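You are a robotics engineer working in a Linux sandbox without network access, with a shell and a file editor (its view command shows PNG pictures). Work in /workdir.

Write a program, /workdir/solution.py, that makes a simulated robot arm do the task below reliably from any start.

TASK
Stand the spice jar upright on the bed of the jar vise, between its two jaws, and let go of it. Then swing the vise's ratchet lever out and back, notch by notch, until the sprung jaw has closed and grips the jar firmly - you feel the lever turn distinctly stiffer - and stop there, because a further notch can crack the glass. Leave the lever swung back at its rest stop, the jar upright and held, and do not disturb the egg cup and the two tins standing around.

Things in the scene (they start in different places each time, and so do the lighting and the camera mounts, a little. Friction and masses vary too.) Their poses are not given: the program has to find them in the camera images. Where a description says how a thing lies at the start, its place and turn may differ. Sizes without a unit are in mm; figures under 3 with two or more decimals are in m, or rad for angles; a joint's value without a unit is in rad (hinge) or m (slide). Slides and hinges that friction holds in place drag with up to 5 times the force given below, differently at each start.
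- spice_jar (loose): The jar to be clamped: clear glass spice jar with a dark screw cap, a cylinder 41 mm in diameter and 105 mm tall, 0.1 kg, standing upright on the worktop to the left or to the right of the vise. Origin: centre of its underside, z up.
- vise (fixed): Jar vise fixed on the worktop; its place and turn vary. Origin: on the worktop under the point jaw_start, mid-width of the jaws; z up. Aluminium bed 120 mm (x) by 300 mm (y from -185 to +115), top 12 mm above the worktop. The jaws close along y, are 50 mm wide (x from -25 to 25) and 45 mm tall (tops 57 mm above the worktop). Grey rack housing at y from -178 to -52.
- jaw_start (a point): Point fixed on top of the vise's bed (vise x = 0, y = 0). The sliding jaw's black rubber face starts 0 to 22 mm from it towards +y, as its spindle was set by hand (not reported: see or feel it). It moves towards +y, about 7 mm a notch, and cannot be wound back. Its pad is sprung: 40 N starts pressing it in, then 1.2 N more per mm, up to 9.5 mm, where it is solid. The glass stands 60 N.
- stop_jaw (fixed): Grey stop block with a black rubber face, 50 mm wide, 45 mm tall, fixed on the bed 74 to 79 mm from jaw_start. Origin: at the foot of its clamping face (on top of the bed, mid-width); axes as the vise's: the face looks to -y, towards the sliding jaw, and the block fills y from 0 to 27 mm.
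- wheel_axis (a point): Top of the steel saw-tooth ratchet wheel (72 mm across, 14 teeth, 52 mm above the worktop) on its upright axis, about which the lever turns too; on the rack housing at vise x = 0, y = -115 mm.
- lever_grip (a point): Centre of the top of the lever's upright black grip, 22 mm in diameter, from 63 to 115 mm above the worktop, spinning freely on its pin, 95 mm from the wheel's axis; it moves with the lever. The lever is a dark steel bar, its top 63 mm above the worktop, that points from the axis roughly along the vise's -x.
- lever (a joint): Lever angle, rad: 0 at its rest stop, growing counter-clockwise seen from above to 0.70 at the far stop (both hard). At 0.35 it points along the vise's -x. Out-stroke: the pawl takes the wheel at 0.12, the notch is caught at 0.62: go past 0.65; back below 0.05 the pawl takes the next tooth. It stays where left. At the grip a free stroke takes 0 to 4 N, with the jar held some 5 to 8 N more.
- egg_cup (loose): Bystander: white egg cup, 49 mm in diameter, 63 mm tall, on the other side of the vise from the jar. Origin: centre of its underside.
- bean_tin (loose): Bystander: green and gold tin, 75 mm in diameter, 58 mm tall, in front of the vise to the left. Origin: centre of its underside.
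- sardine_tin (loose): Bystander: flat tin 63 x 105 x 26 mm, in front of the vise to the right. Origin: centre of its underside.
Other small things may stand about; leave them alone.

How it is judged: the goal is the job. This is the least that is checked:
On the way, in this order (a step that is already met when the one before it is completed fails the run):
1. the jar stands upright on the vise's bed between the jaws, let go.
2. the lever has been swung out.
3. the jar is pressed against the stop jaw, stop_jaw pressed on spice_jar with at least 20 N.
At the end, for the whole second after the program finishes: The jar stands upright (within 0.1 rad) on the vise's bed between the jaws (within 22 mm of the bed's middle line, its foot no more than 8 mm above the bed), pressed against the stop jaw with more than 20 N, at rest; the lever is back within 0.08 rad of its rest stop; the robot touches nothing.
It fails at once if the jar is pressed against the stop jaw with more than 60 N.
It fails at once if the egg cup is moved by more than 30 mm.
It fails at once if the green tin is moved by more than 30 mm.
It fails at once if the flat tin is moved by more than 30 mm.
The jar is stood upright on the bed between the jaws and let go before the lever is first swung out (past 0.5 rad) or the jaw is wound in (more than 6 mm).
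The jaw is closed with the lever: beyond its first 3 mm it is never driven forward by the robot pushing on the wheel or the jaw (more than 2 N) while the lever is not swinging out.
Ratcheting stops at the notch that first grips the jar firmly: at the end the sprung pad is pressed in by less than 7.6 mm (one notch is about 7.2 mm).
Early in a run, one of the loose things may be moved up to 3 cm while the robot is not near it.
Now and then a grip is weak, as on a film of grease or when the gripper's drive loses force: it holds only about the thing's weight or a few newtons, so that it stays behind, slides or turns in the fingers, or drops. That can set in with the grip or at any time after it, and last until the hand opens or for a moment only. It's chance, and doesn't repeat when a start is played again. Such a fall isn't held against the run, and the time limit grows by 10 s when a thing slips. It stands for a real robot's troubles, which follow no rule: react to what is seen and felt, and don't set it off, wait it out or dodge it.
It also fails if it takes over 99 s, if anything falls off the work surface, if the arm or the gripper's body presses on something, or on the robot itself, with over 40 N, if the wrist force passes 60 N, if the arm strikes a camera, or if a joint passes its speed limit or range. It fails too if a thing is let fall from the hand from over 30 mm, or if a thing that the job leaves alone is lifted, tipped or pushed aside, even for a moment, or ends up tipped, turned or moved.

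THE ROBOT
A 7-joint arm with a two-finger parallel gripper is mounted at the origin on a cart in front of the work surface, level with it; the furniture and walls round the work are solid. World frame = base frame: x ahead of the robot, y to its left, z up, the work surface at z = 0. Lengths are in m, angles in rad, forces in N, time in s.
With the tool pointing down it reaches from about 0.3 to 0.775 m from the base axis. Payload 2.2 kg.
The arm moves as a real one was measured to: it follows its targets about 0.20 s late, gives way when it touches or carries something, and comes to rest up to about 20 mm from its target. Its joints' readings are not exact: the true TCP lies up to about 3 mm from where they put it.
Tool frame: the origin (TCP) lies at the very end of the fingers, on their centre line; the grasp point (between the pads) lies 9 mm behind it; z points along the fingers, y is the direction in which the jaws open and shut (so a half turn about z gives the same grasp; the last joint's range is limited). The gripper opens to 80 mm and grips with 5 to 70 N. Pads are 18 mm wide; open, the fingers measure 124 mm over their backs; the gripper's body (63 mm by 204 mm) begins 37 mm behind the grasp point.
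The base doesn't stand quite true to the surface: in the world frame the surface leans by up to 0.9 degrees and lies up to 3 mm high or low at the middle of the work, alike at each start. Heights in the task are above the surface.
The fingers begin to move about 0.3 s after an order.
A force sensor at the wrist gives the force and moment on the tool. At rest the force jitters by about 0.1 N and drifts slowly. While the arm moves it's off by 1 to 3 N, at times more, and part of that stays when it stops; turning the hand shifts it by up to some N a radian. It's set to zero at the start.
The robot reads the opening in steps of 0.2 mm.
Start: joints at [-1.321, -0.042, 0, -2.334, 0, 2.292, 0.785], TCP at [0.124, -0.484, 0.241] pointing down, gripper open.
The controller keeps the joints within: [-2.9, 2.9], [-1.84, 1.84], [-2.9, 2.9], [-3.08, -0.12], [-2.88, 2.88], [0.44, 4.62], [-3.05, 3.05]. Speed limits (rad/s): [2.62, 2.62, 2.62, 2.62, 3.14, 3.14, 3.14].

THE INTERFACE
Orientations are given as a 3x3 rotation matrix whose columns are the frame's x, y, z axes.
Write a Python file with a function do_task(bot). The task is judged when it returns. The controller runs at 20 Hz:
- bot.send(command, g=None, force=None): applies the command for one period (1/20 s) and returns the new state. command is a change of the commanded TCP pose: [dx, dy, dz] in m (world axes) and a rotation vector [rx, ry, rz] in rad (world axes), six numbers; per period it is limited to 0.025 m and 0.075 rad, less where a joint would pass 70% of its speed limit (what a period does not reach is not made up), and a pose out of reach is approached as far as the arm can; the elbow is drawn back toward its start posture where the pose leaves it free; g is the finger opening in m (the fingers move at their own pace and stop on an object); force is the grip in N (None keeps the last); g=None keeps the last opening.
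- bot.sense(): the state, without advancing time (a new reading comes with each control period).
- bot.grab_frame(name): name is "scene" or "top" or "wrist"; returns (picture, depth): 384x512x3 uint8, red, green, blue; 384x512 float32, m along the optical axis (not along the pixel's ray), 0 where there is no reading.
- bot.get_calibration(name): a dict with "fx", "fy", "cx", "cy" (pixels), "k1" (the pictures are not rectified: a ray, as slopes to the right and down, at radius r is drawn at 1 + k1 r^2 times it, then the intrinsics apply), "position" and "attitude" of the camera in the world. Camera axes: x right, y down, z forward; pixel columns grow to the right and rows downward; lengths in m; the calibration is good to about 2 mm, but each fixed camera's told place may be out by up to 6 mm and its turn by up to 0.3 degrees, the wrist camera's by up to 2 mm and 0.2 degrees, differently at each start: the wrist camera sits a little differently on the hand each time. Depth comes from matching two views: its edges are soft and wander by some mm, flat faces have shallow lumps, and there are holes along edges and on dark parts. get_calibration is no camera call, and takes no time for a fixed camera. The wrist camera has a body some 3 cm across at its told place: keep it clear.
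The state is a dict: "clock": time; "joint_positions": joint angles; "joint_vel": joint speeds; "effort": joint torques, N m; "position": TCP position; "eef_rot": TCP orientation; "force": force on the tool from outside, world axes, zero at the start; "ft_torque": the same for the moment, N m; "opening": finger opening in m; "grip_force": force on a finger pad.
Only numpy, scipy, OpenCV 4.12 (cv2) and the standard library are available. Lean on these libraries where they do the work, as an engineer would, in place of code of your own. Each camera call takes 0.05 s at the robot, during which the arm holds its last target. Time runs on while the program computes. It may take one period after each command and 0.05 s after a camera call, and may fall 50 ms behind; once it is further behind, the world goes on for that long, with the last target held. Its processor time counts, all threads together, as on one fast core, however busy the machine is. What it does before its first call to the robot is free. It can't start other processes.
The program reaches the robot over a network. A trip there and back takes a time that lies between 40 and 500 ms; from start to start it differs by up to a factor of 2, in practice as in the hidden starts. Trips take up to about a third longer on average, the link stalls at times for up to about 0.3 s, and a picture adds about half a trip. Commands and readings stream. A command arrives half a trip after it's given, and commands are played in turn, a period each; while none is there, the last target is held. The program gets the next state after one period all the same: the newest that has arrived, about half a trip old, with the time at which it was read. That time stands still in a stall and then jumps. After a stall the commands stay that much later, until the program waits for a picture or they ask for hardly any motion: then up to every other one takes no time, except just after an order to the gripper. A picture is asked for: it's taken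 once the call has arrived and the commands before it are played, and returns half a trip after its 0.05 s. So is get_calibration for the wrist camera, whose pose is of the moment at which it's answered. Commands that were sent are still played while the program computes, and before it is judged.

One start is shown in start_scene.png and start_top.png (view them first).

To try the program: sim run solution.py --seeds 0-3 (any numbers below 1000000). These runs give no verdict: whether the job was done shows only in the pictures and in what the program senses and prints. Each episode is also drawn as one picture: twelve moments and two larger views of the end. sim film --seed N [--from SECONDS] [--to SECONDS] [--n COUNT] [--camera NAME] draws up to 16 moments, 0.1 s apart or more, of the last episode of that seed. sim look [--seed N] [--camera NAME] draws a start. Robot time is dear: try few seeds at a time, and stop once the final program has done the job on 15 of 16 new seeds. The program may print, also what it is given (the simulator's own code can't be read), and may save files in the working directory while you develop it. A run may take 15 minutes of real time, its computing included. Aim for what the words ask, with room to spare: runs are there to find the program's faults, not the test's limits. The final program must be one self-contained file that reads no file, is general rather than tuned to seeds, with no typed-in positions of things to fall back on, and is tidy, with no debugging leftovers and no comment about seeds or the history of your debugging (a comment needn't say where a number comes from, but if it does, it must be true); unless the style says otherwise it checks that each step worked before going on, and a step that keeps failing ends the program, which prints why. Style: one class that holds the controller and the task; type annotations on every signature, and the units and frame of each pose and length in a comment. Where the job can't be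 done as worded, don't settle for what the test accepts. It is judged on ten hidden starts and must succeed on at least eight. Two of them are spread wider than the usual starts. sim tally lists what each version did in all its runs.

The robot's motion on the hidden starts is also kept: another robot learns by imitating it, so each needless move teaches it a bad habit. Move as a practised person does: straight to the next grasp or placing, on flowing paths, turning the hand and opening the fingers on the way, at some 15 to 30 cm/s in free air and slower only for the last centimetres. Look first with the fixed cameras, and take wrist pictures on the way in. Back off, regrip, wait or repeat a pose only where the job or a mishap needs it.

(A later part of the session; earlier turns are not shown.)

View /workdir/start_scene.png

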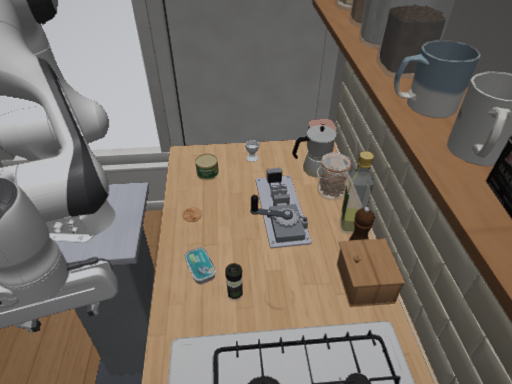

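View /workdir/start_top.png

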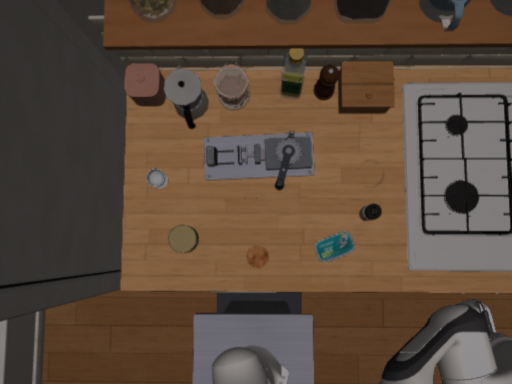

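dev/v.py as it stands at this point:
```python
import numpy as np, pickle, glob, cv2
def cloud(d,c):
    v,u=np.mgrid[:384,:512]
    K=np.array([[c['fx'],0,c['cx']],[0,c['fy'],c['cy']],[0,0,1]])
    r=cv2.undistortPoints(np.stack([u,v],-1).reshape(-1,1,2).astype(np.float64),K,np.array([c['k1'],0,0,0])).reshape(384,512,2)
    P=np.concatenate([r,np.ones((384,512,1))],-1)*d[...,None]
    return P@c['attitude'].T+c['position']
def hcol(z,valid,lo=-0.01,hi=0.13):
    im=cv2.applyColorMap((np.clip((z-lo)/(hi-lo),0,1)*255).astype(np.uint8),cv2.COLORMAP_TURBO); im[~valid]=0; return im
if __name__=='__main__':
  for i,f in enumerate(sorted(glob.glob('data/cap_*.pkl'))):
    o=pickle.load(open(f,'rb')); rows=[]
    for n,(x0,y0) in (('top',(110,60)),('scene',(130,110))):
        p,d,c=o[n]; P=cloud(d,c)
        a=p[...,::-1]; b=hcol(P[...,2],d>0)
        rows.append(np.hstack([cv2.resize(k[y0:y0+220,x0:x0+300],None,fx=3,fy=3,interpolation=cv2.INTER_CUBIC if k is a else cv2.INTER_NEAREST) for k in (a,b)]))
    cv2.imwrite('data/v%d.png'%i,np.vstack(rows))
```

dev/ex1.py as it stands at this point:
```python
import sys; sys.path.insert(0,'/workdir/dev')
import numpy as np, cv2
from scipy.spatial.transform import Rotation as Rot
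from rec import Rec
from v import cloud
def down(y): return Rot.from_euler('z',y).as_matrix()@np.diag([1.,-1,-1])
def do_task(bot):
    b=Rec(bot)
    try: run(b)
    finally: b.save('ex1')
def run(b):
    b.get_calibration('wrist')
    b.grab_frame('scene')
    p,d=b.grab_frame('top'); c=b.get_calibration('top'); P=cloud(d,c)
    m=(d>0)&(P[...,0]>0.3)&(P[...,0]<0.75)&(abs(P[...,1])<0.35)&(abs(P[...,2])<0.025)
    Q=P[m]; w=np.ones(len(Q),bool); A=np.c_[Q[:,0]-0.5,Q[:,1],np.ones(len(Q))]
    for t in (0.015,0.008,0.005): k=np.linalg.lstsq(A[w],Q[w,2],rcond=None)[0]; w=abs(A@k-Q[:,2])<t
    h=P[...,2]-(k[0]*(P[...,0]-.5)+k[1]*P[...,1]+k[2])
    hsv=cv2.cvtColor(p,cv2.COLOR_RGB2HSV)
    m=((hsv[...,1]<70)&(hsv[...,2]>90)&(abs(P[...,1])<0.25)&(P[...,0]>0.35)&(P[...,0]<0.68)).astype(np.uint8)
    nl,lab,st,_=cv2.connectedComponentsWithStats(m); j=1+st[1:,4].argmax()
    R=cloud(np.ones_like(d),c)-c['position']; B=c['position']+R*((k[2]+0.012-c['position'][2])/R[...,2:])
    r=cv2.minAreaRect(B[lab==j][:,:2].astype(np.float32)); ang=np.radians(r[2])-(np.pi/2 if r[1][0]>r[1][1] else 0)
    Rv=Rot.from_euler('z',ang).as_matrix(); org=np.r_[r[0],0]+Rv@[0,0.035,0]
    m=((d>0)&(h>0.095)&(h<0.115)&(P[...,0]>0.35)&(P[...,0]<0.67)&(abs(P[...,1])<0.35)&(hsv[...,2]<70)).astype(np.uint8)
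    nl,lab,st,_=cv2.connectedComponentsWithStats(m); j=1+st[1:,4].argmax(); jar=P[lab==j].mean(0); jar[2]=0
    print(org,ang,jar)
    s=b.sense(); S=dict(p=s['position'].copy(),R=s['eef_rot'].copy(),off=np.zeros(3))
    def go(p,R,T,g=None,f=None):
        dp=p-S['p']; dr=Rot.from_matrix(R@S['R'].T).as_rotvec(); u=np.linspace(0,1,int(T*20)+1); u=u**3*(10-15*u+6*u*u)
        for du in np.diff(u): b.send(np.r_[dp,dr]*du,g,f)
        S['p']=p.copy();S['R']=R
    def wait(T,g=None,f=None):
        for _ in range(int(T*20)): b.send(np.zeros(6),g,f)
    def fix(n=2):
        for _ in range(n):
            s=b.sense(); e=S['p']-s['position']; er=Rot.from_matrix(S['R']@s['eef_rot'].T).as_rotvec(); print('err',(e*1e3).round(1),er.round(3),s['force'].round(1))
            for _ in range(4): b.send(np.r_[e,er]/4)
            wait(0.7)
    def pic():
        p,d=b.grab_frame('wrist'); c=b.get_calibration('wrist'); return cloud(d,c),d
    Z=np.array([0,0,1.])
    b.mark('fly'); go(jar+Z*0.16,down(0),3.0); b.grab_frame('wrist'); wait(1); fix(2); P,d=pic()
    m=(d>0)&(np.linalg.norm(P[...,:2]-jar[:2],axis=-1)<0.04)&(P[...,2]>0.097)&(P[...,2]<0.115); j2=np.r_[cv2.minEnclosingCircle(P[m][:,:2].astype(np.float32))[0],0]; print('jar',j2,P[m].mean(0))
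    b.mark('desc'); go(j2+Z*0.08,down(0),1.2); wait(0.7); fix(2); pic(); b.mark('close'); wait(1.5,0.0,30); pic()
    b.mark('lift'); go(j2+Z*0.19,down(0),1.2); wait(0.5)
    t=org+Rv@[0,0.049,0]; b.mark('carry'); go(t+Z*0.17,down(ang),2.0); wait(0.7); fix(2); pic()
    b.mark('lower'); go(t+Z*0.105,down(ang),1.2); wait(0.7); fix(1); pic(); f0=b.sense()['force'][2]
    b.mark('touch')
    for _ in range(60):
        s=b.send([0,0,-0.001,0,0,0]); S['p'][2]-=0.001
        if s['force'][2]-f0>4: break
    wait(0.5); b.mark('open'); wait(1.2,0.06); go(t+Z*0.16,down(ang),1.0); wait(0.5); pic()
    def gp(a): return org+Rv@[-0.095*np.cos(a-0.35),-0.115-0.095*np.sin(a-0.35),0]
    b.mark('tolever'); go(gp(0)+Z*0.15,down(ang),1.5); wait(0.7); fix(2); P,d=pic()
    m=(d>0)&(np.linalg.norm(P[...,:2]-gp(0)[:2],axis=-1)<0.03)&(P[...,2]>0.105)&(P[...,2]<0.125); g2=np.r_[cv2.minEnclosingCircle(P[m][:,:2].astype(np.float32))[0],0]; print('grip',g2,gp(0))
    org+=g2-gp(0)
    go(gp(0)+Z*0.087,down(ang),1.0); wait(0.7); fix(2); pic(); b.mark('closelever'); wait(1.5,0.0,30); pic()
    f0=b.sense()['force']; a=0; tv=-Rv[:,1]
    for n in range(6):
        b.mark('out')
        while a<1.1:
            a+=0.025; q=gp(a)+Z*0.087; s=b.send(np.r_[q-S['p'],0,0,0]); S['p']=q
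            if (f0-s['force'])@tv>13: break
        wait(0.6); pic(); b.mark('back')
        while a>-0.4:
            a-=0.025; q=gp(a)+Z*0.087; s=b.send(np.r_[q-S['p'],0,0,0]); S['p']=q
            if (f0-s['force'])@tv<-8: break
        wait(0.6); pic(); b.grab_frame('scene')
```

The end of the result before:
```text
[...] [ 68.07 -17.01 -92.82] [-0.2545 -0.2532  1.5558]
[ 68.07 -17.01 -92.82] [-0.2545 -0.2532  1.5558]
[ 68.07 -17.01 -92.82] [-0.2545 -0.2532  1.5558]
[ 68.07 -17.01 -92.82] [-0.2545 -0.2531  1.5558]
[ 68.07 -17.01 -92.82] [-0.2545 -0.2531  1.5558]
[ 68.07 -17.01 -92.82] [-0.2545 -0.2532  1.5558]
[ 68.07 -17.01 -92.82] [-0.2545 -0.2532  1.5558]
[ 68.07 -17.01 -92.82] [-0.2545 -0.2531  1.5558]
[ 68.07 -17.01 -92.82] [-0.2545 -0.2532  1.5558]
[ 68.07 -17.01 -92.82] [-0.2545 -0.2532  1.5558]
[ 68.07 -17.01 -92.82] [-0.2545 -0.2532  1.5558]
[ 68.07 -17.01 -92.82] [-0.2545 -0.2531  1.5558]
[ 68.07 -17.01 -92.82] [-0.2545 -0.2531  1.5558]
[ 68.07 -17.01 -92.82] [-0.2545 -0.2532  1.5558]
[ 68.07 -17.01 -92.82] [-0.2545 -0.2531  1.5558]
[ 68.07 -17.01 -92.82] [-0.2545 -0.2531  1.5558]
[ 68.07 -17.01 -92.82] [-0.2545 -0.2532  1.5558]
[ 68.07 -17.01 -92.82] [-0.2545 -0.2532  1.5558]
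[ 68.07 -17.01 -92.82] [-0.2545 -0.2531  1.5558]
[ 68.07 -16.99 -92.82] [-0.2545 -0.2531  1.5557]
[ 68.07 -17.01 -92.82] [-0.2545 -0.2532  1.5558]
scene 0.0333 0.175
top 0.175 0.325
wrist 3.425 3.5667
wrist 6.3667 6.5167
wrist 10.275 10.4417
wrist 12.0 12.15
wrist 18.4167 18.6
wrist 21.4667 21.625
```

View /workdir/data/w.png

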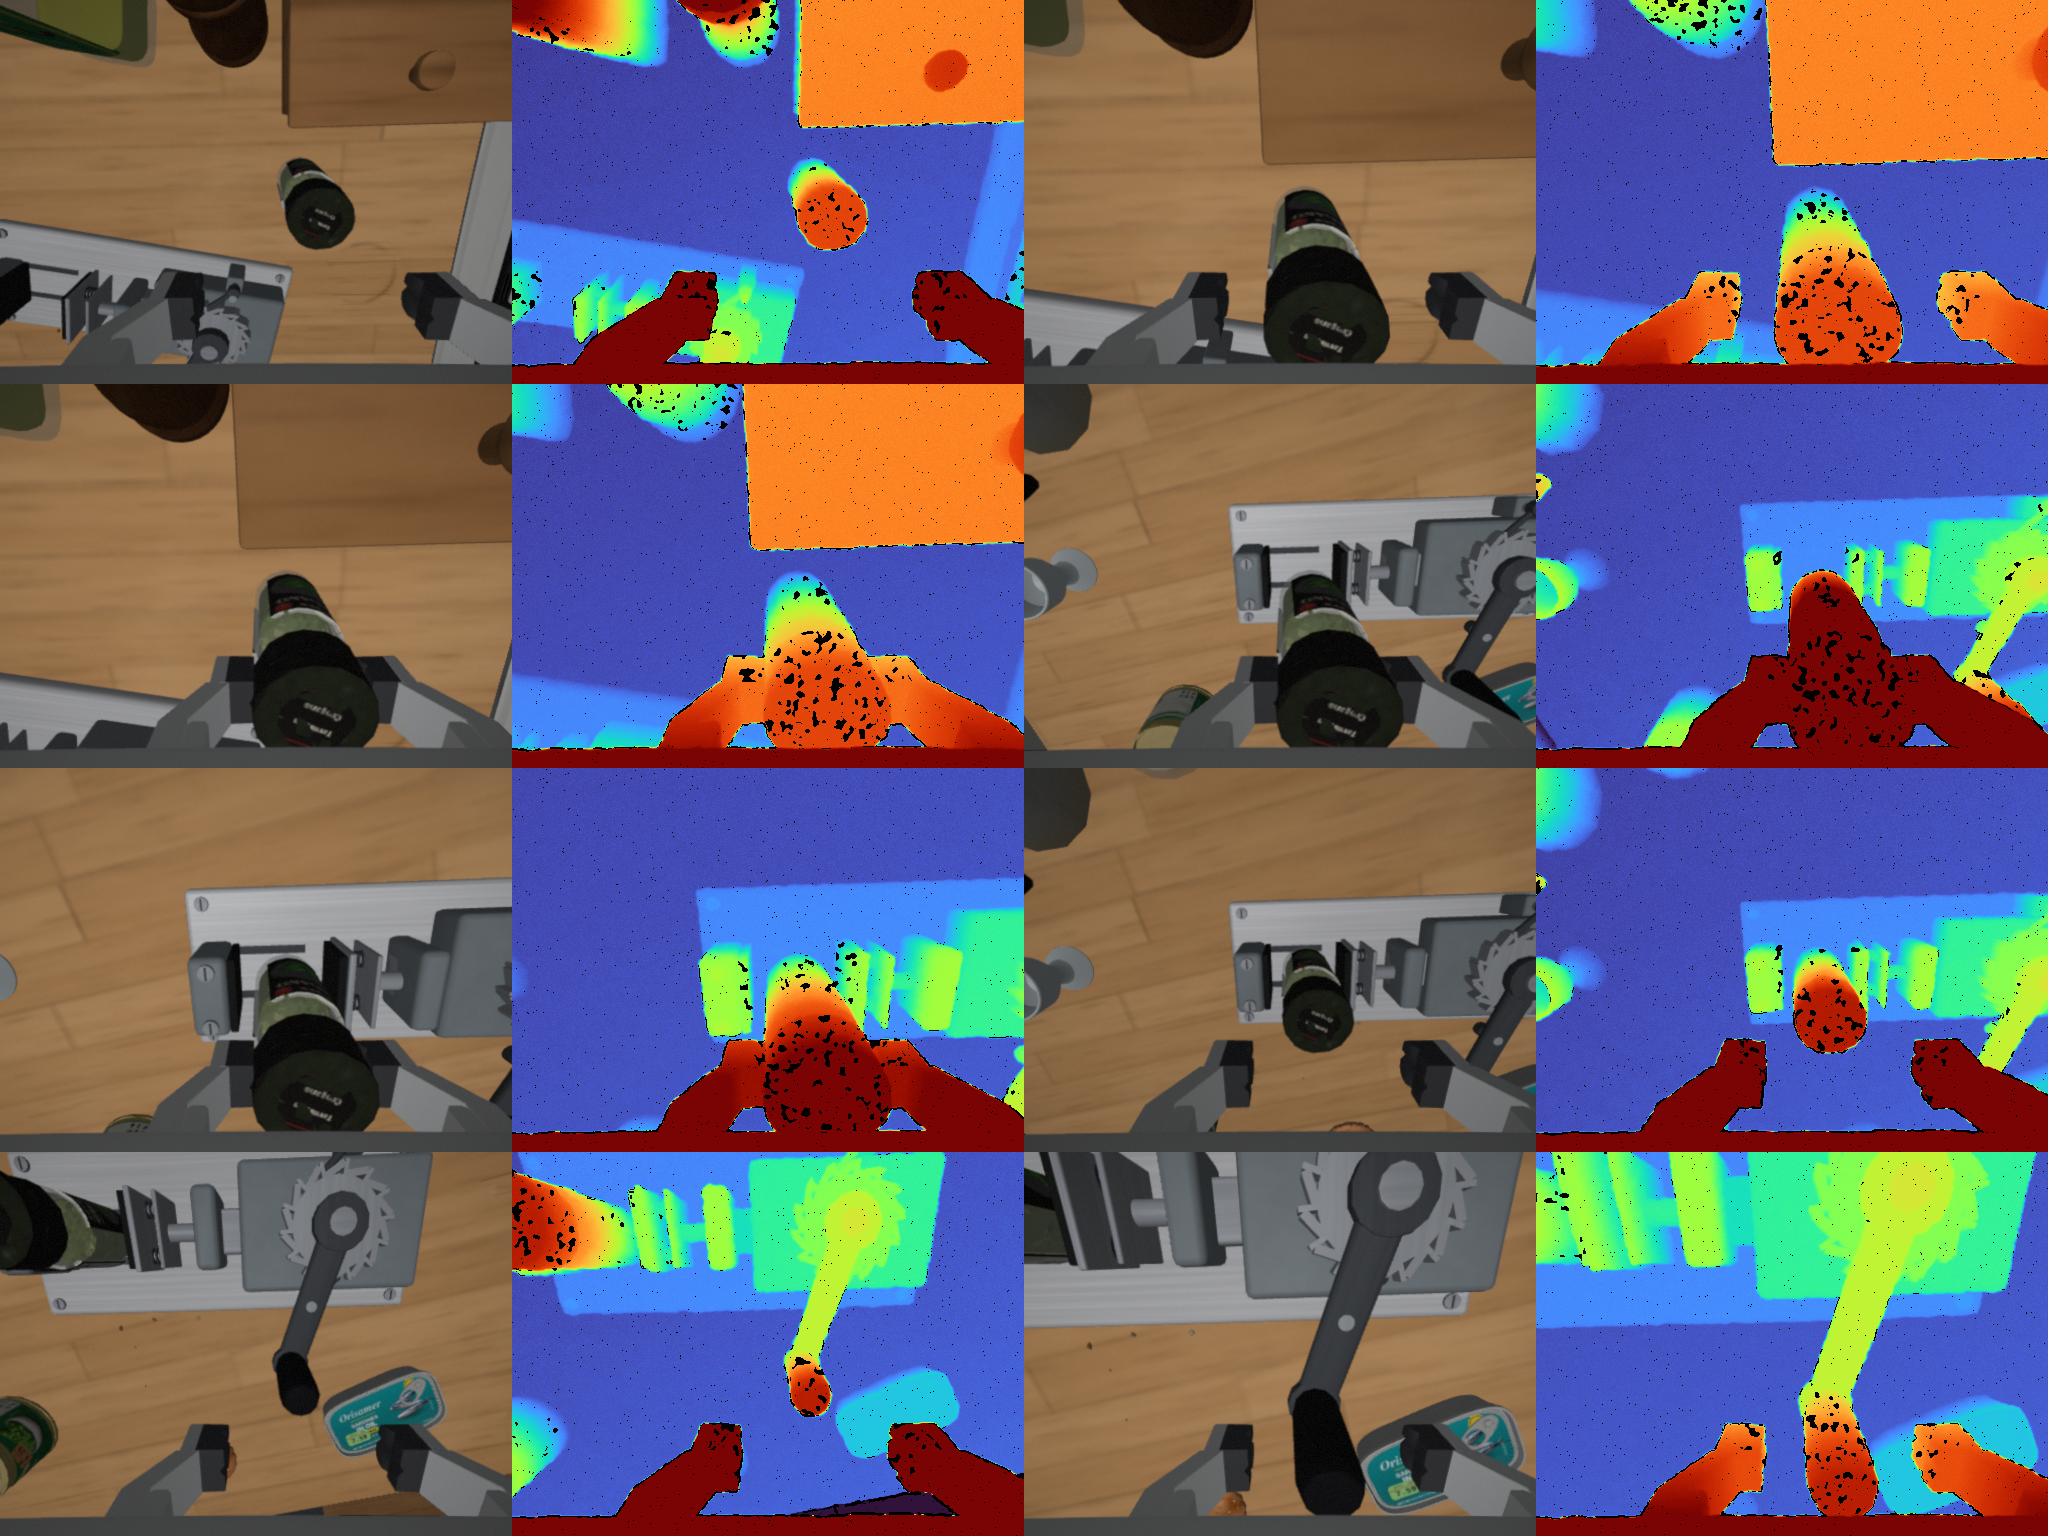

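```bash
cd /workdir; cat > dev/plot.py <<'E'
import numpy as np, cv2
COL=[(200,0,0),(0,150,0),(0,0,220),(0,150,200),(180,0,180),(150,150,0),(0,0,0),(120,120,120)]
def plot(series,W=1500,H=330,title='',xl=None,yl=None):
    im=np.full((H,W,3),255,np.uint8)
    X=np.concatenate([s[0] for s in series]);Y=np.concatenate([s[1] for s in series])
    x0,x1=xl or (X.min(),X.max()); y0,y1=yl or (Y.min(),Y.max()+1e-9)
    fx=lambda x:50+(x-x0)/(x1-x0)*(W-60); fy=lambda y:H-20-(y-y0)/(y1-y0)*(H-35)
    def ticks(a,b,n):
        s=10**np.floor(np.log10((b-a)/n)); s*=min(k for k in(1,2,5,10) if (b-a)/(s*k)<=n); return np.arange(np.ceil(a/s),b/s)*s
    for t in ticks(x0,x1,W//55): cv2.line(im,(int(fx(t)),0),(int(fx(t)),H-20),(225,)*3); cv2.putText(im,'%g'%round(t,4),(int(fx(t))-10,H-5),0,0.4,(0,0,0))
    for t in ticks(y0,y1,12): cv2.line(im,(50,int(fy(t))),(W,int(fy(t))),(225,)*3); cv2.putText(im,'%g'%round(t,4),(2,int(fy(t))+4),0,0.4,(0,0,0))
    for i,s in enumerate(series):
        c=COL[(s[2] if len(s)>2 else i)%8]; p=np.c_[fx(np.array(s[0])),fy(np.array(s[1]))].astype(np.int32); cv2.polylines(im,[p],False,c,1,cv2.LINE_AA)
        if len(s)>3:
            for q in p: cv2.circle(im,tuple(map(int,q)),2,c,-1)
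    cv2.putText(im,title,(60,14),0,0.5,(0,0,0)); return im
E
cat > dev/a1.py <<'E'
import sys,pickle,numpy as np,cv2
sys.path.insert(0,'dev')
from plot import plot
from scipy.spatial.transform import Rotation as Rot
o=pickle.load(open(sys.argv[1],'rb')); L=o['log']
g=lambda k:np.array([l[3][k] for l in L]); t=g('clock');p=g('position');F=g('force')
cmd=o['frames'][0]['before']['position']+np.cumsum([l[0][:3] for l in L],0)
print([(m,round(t[min(i,len(t)-1)],1)) for m,i in o['marks']])
n=[i for m,i in o['marks'] if m=='out']; i0=n[0]
ims=[plot([(t[:i0],(cmd-p)[:i0,k]*1e3) for k in range(3)],title='cmd-p',yl=(-30,30)),plot([(t[:i0],F[:i0,k]) for k in range(3)],title='F')]
Rv=Rot.from_euler('z',-0.2147).as_matrix(); pl=(p-p[i0])@Rv; Fl=(F-F[i0])@Rv; cl=(cmd-cmd[i0])@Rv
n.append(len(t))
ims.append(plot([(-pl[a:b,1]*1e3,Fl[a:b,1],k,1) for k,(a,b) in enumerate(zip(n,n[1:]))],H=600,title='Fy vs y'))
ims.append(plot([(t[i0:],Fl[i0:,k]) for k in range(3)],title='F'))
ims.append(plot([(t[i0:],(cl-pl)[i0:,k]*1e3) for k in range(3)],title='cmd-p'))
cv2.imwrite('data/p.png',np.vstack(ims))
op=g('opening');gf=g('grip_force')
for m,i in o['marks']:
    if m in('close','open','closelever'): print(m,(op[i:i+30]*1e3).round(1),gf[i:i+30].round(0))
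print(np.diff(t)[:70].round(3))
E
python3 dev/a1.py data/ex1_*.pkl
```

View /workdir/data/p.png

```text
[('fly', np.float64(0.5)), ('desc', np.float64(6.6)), ('close', np.float64(10.6)), ('lift', np.float64(12.3)), ('carry', np.float64(14.0)), ('lower', np.float64(18.7)), ('touch', np.float64(21.7)), ('open', np.float64(23.2)), ('tolever', np.float64(26.1)), ('closelever', np.float64(34.2)), ('out', np.float64(35.9)), ('back', np.float64(38.6)), ('out', np.float64(42.0)), ('back', np.float64(45.6)), ('out', np.float64(49.2)), ('back', np.float64(53.0)), ('out', np.float64(56.9)), ('back', np.float64(59.4)), ('out', np.float64(62.2)), ('back', np.float64(64.7)), ('out', np.float64(67.6)), ('back', np.float64(70.1))]
close [80.4 80.4 80.4 80.4 80.4 80.4 80.4 79.4 75.7 71.2 66.4 61.5 56.4 51.5
 46.6 41.5 40.2 40.2 40.2 40.2 40.2 40.2 40.2 40.2 40.2 40.2 40.2 40.2
 40.2 40.2] [ 0.  0.  0.  0.  0.  0.  0.  0.  0.  0.  0.  0.  0.  0.  0.  0. 30. 30.
 30. 30. 30. 30. 30. 30. 30. 30. 30. 30. 30. 30.]
open [40.2 40.2 40.2 40.2 40.2 40.2 40.2 41.3 45.  50.2 54.2 58.1 59.3 59.9
 59.9 60.1 60.1 60.1 60.1 60.1 60.1 60.1 60.1 60.1 60.1 60.1 60.1 60.1
 60.1 60.1] [30. 30. 30. 30. 30. 30. 30.  0.  0.  0.  0.  0.  0.  0.  0.  0.  0.  0.
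  0.  0.  0.  0.  0.  0.  0.  0.  0.  0.  0.  0.]
closelever [60.1 60.1 60.1 60.1 60.1 60.1 60.1 58.8 55.3 50.8 45.9 41.  36.  30.9
 26.  21.5 21.5 21.5 21.5 21.5 21.5 21.5 21.5 21.5 21.5 21.5 21.5 21.5
 21.5 21.5] [ 0.  0.  0.  0.  0.  0.  0.  0.  0.  0.  0.  0.  0.  0.  1. 30. 30. 30.
 30. 30. 30. 30. 30. 30. 30. 30. 30. 30. 30. 30.]
[0.042 0.05  0.058 0.042 0.05  0.05  0.05  0.05  0.05  0.05  0.05  0.05
 0.05  0.05  0.05  0.05  0.05  0.05  0.05  0.05  0.05  0.05  0.05  0.05
 0.05  0.05  0.05  0.05  0.05  0.05  0.05  0.05  0.058 0.042 0.05  0.05
 0.05  0.05  0.05  0.05  0.05  0.05  0.05  0.05  0.058 0.042 0.05  0.05
 0.058 0.042 0.05  0.05  0.05  0.05  0.05  0.05  0.05  0.05  0.05  0.192
 0.05  0.05  0.05  0.05  0.05  0.05  0.05  0.058 0.042 0.05 ]
```

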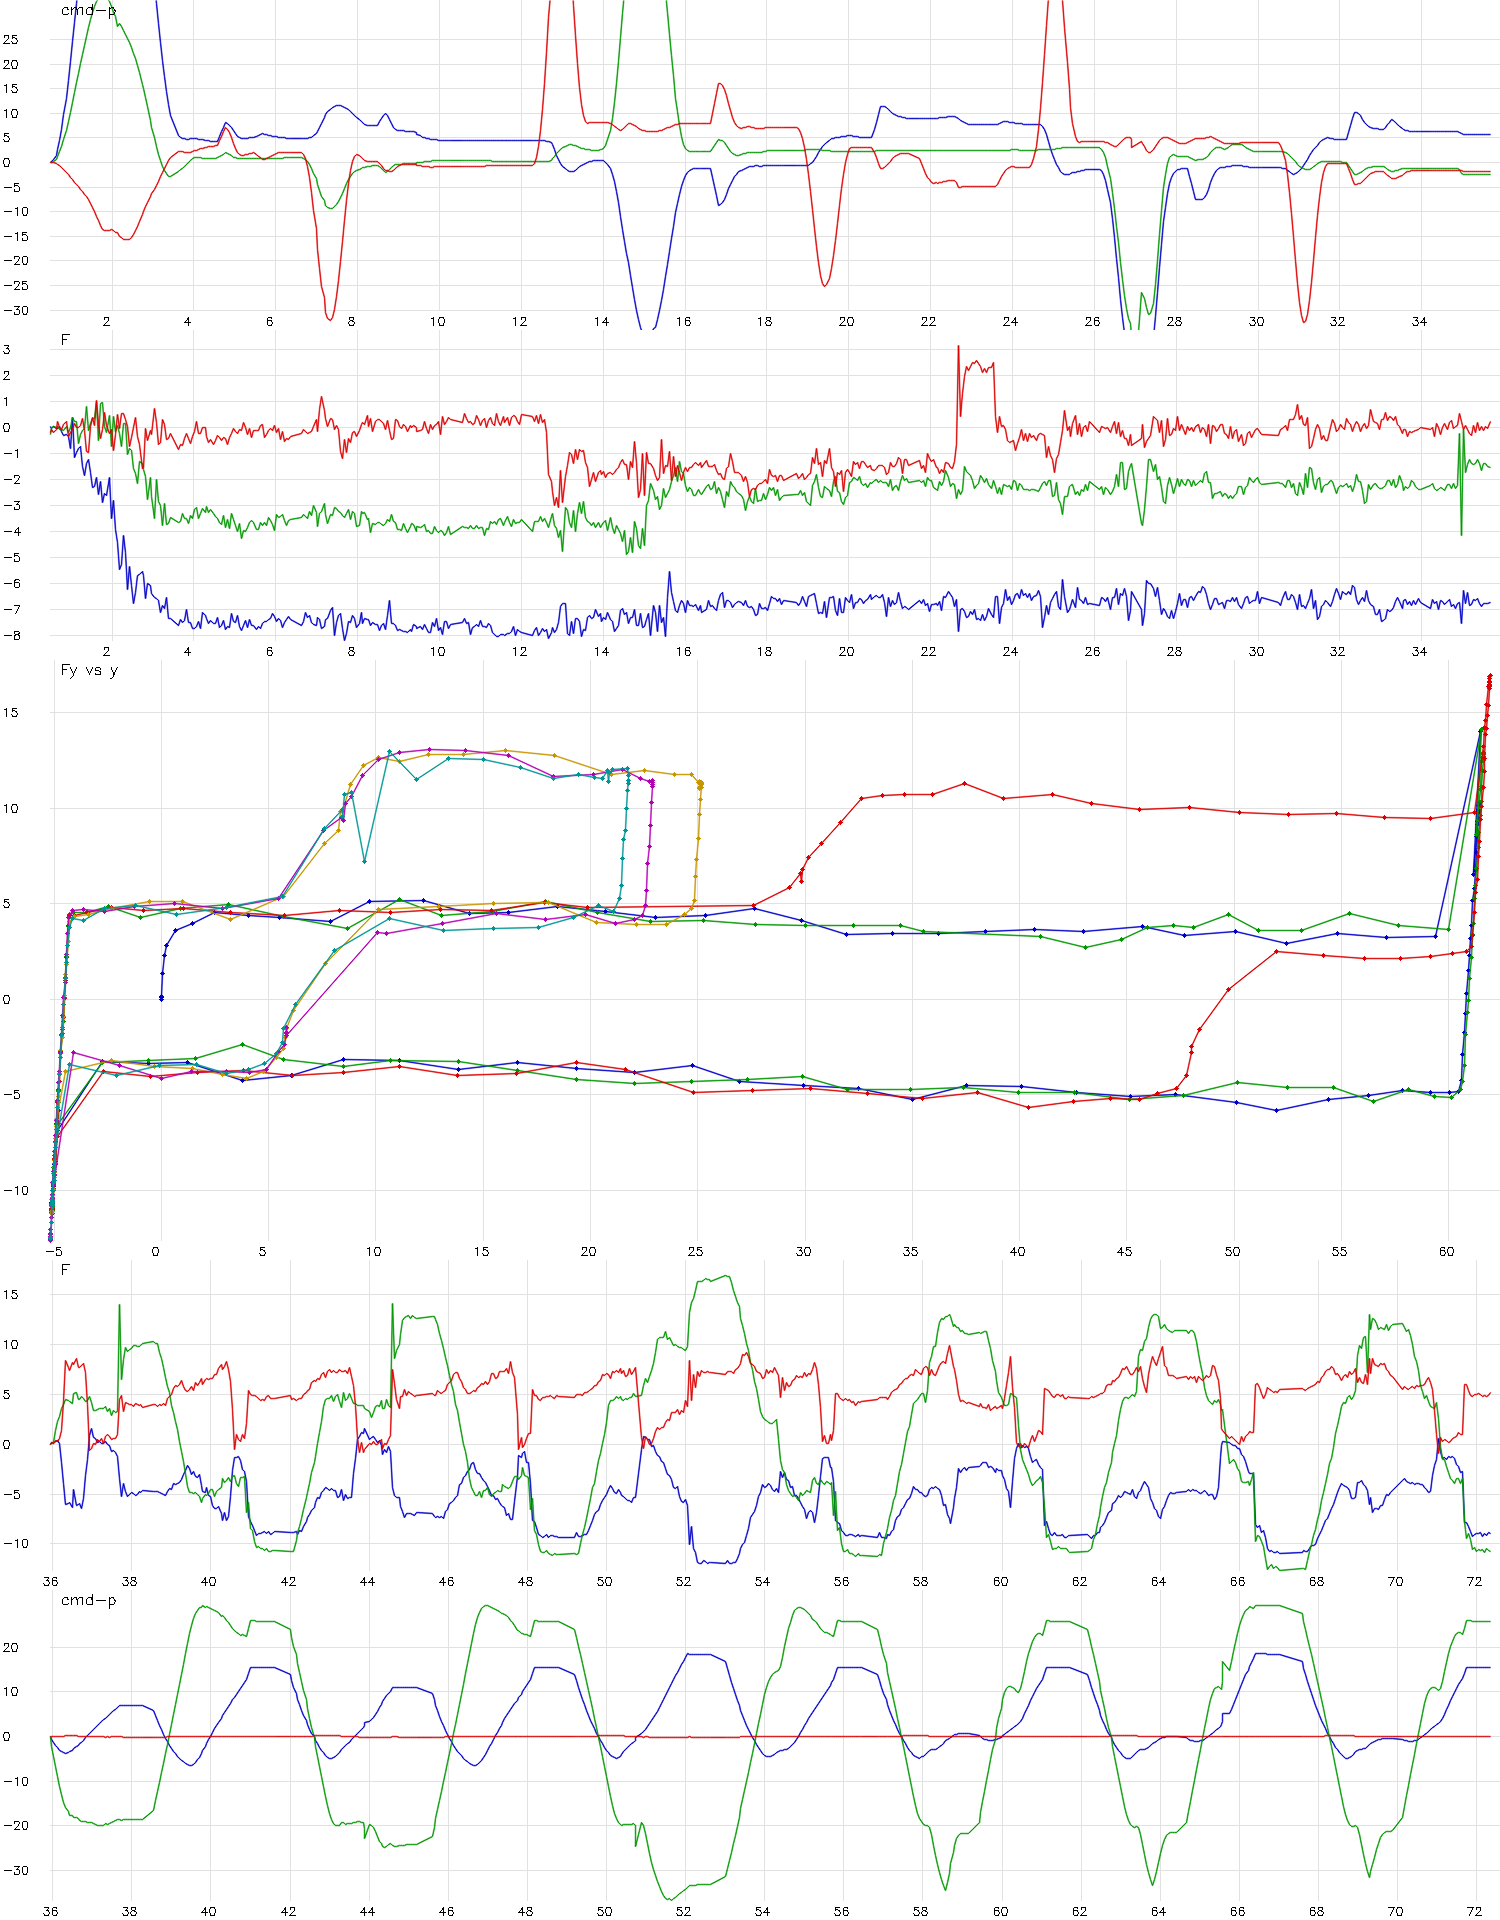

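```bash
cd /workdir; cat > dev/a2.py <<'E'
import sys,pickle,numpy as np,cv2
sys.path.insert(0,'dev')
from v import *
from plot import plot
from scipy.spatial.transform import Rotation as Rot
np.set_printoptions(linewidth=220,suppress=True)
o=pickle.load(open(sys.argv[1],'rb')); L=o['log']
g=lambda k:np.array([l[3][k] for l in L]); t=g('clock');p=g('position');q=g('joint_positions')
for m,i in o['marks'][:13]: print(m,q[i].round(2))
cmd=o['frames'][0]['before']['position']+np.cumsum([l[0][:3] for l in L],0)
M=dict(o['marks'][:10]); 
idx=np.r_[0:60,M['carry']:M['carry']+50,M['tolever']:M['tolever']+40,M['desc']:M['desc']+35]
res=[]
for D in np.arange(0,6,0.5):
  for tau in (0.02,0.05,0.08,0.11,0.14,0.17,0.2,0.25):
    c=np.array([np.interp(np.arange(len(t))-D,np.arange(len(t)),cmd[:,k]) for k in range(3)]).T
    y=c.copy(); a=1-np.exp(-0.05/tau)
    for i in range(1,len(t)): y[i]=y[i-1]+a*(c[i]-y[i-1])
    e=y-p; res.append((np.sqrt((e[idx]**2).mean()),D,tau,e))
res.sort(key=lambda r:r[0]); print([(round(r[0]*1e3,2),r[1],r[2]) for r in res[:8]])
e=res[0][3]; n=M['closelever']
R=g('eef_rot'); Rc=[o['frames'][0]['before']['eef_rot']]
for l in L: Rc.append(Rot.from_rotvec(l[0][3:]).as_matrix()@Rc[-1])
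er=Rot.from_matrix(np.array(Rc[1:])@R.transpose(0,2,1)).as_rotvec()
ims=[plot([(t[:n],e[:n,k]*1e3) for k in range(3)]),plot([(t[:n],er[:n,k]) for k in range(3)],yl=(-.05,.05))]
nm,c0,s0,_=o['cals'][0]; Rh=s0['eef_rot'].T@c0['attitude']; ph=s0['eef_rot'].T@(c0['position']-s0['position'])
def W(f,s):
    c=dict(c0,position=s['position']+s['eef_rot']@ph,attitude=s['eef_rot']@Rh); return cloud(f['depth'],c)
for i,k in((2,'before'),(2,'after'),(3,'after'),(4,'after')):
    f=o['frames'][i]; P=W(f,f[k]); m=(f['depth']>0)&(np.linalg.norm(P[...,:2]-[.64,-.254],axis=-1)<0.03)&(P[...,2]>0.1)&(P[...,2]<0.125)
    print(i,k,cv2.minEnclosingCircle(P[m][:,:2].astype(np.float32)),np.median(P[m][:,2]),f[k]['position'])
# jar profile
f=o['frames'][4]; P=W(f,f['after']); r=np.linalg.norm(P[...,:2]-[.6395,-.2543],axis=-1); m=(f['depth']>0)&(r<0.03)
im=np.full((520,1500,3),255,np.uint8)
for rr,z,c in zip(r[m],P[m][:,2],f['pic'][m]): cv2.circle(im,(int(rr*4000),int(500-z*4000)),1,tuple(map(int,c[::-1])))
# vise ortho
Rv=Rot.from_euler('z',-0.2147).as_matrix()
for j,i in enumerate((6,8,9)):
    f=o['frames'][i]; P=W(f,f['after']); Q=(P[f['depth']>0]-[0.521,-0.058,0])@Rv; C=f['pic'][f['depth']>0]
    m=(abs(Q[:,0])<0.015)&(abs(Q[:,1]+0.035)<0.17)
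    for qq in Q[m]: cv2.circle(im,(int(750-qq[1]*4000),int(500-qq[2]*4000)),1,[(255,0,0),(0,160,0),(0,0,255)][j])
for y in range(-180,121,10): cv2.line(im,(750-y*4,505),(750-y*4,520),(0,0,0)); cv2.putText(im,str(y),(735-y*4,500),0,0.35,(0,0,0))
for z in range(0,121,10): cv2.putText(im,'- %d'%z,(150,504-z*4),0,0.35,(0,0,0))
ims.append(im); cv2.imwrite('data/p.png',np.vstack(ims))
E
python3 dev/a2.py data/ex1_*.pkl
```

View /workdir/data/p.png

```text
fly [-1.32 -0.04  0.   -2.34 -0.    2.29  0.79]
desc [-0.43  0.57  0.09 -1.68 -0.06  2.25  0.47]
close [-0.41  0.73  0.03 -1.63 -0.03  2.36  0.42]
lift [-0.4   0.73  0.03 -1.63 -0.03  2.36  0.42]
carry [-0.4   0.58  0.03 -1.61 -0.02  2.21  0.42]
lower [-0.05  0.18  0.04 -2.26 -0.02  2.44  1.  ]
touch [-0.03  0.31  0.02 -2.28 -0.02  2.59  1.  ]
open [-0.03  0.34  0.02 -2.28 -0.02  2.63  1.  ]
tolever [-0.03  0.21  0.02 -2.26 -0.02  2.5   1.  ]
closelever [-0.25  0.15 -0.03 -2.62  0.03  2.77  0.7 ]
out [-0.26  0.15 -0.02 -2.62  0.03  2.77  0.7 ]
back [-0.39  0.17 -0.02 -2.59  0.03  2.75  0.55]
out [-0.29  0.15  0.03 -2.61 -0.    2.76  0.74]
[(np.float64(6.22), np.float64(3.0), 0.14), (np.float64(6.24), np.float64(3.5), 0.11), (np.float64(6.25), np.float64(2.5), 0.17), (np.float64(6.27), np.float64(5.0), 0.05), (np.float64(6.29), np.float64(4.5), 0.08), (np.float64(6.29), np.float64(5.5), 0.02), (np.float64(6.32), np.float64(4.0), 0.08), (np.float64(6.34), np.float64(4.0), 0.11)]
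2 before ((0.6352186799049377, -0.23717209696769714), 0.021727433428168297) 0.10785757805401724 [ 0.62752394 -0.22932872  0.15908291]
2 after ((0.6387038230895996, -0.23790878057479858), 0.021778032183647156) 0.10681104172953779 [ 0.63105334 -0.23005828  0.15800267]
3 after ((0.6406335830688477, -0.2546679973602295), 0.02258150838315487) 0.10713660836596951 [ 0.63722606 -0.23232008  0.15987981]
4 after ((0.6386110186576843, -0.2538844347000122), 0.029874609783291817) 0.10705041408083152 [ 0.64136727 -0.25491965  0.08040027]
```

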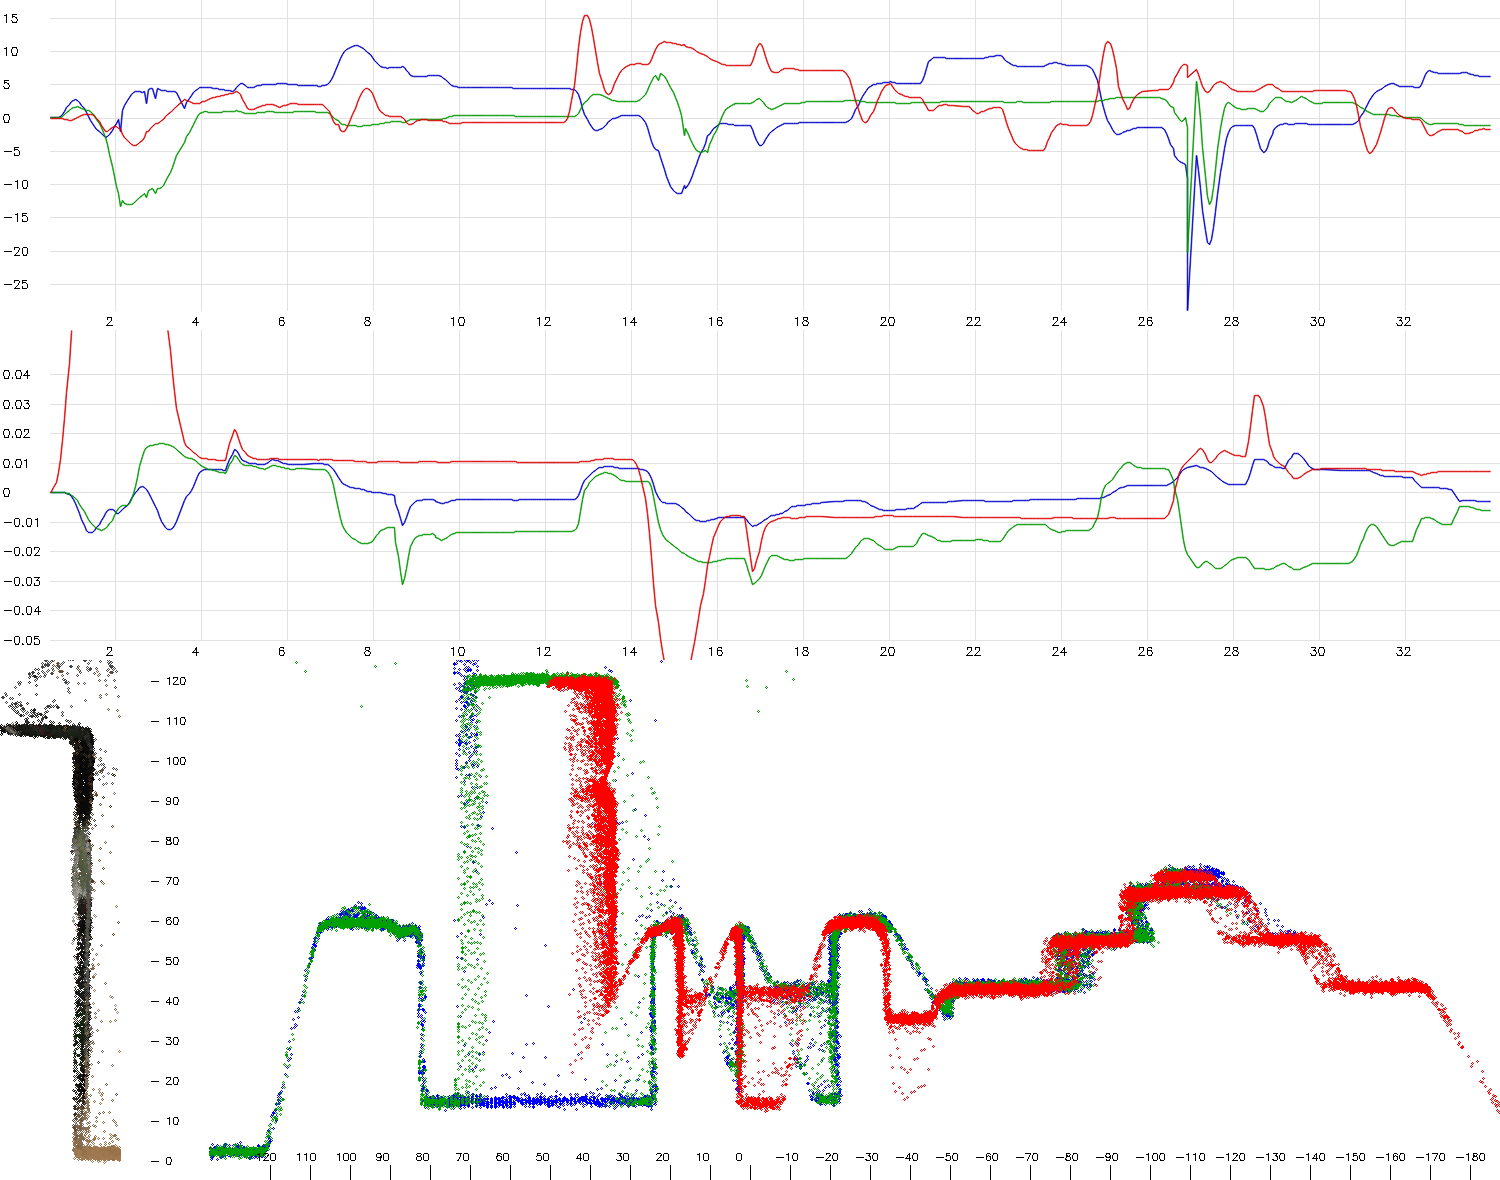

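```bash
cd /workdir; python3 -c "
import pickle,glob,cv2,numpy as np
o=pickle.load(open(glob.glob('data/ex1_*')[0],'rb'))
cv2.imwrite('data/w.png',np.hstack([o['frames'][i]['pic'][...,::-1] for i in (2,3)]))
"; sim film --seed 0 --from 2.4 --to 6.9 --n 16 --camera wrist
```

View /workdir/data/w.png

```text
picture: /workdir/pics/part_0_0.png
```

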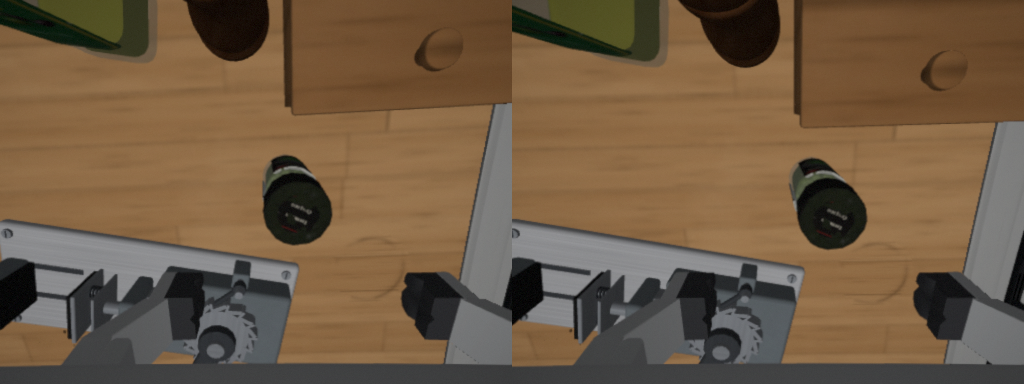

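View /workdir/pics/part_0_0.png

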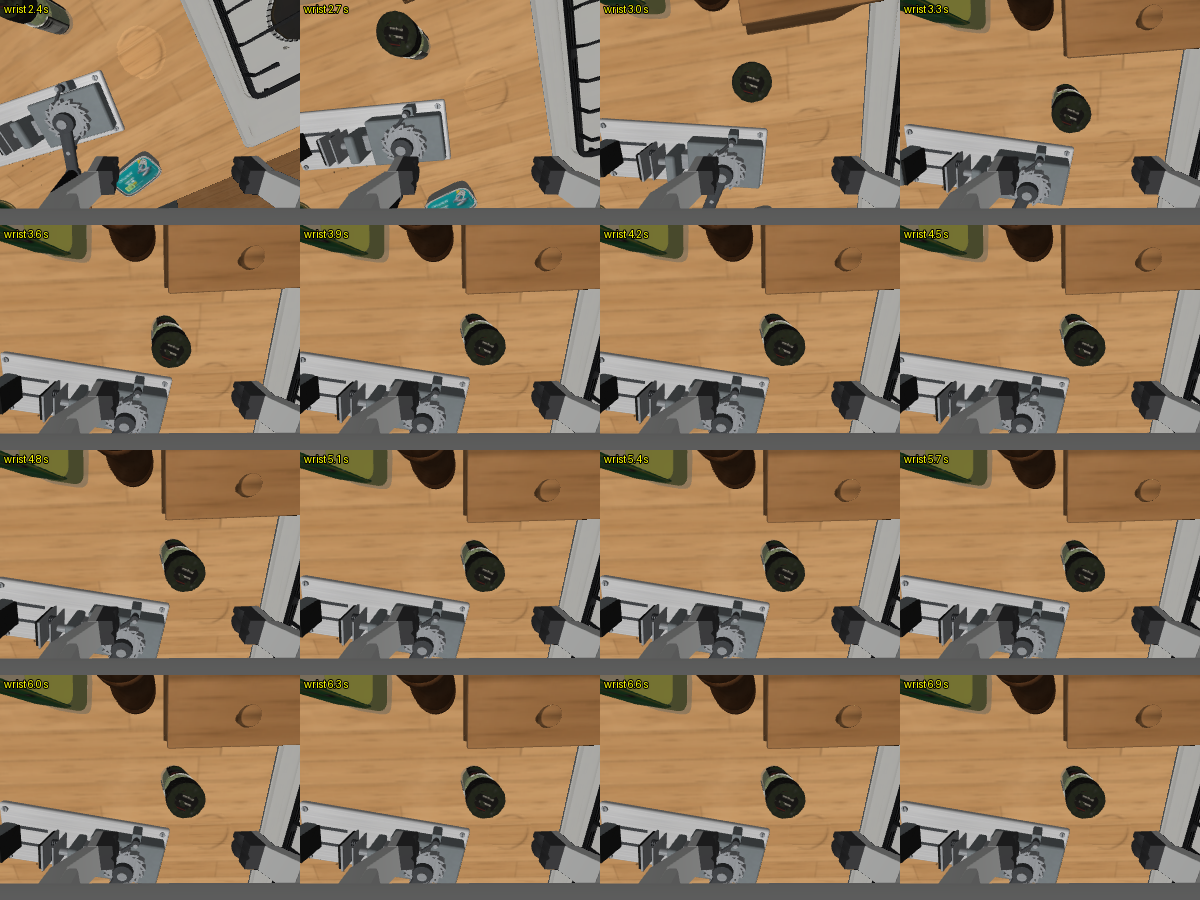

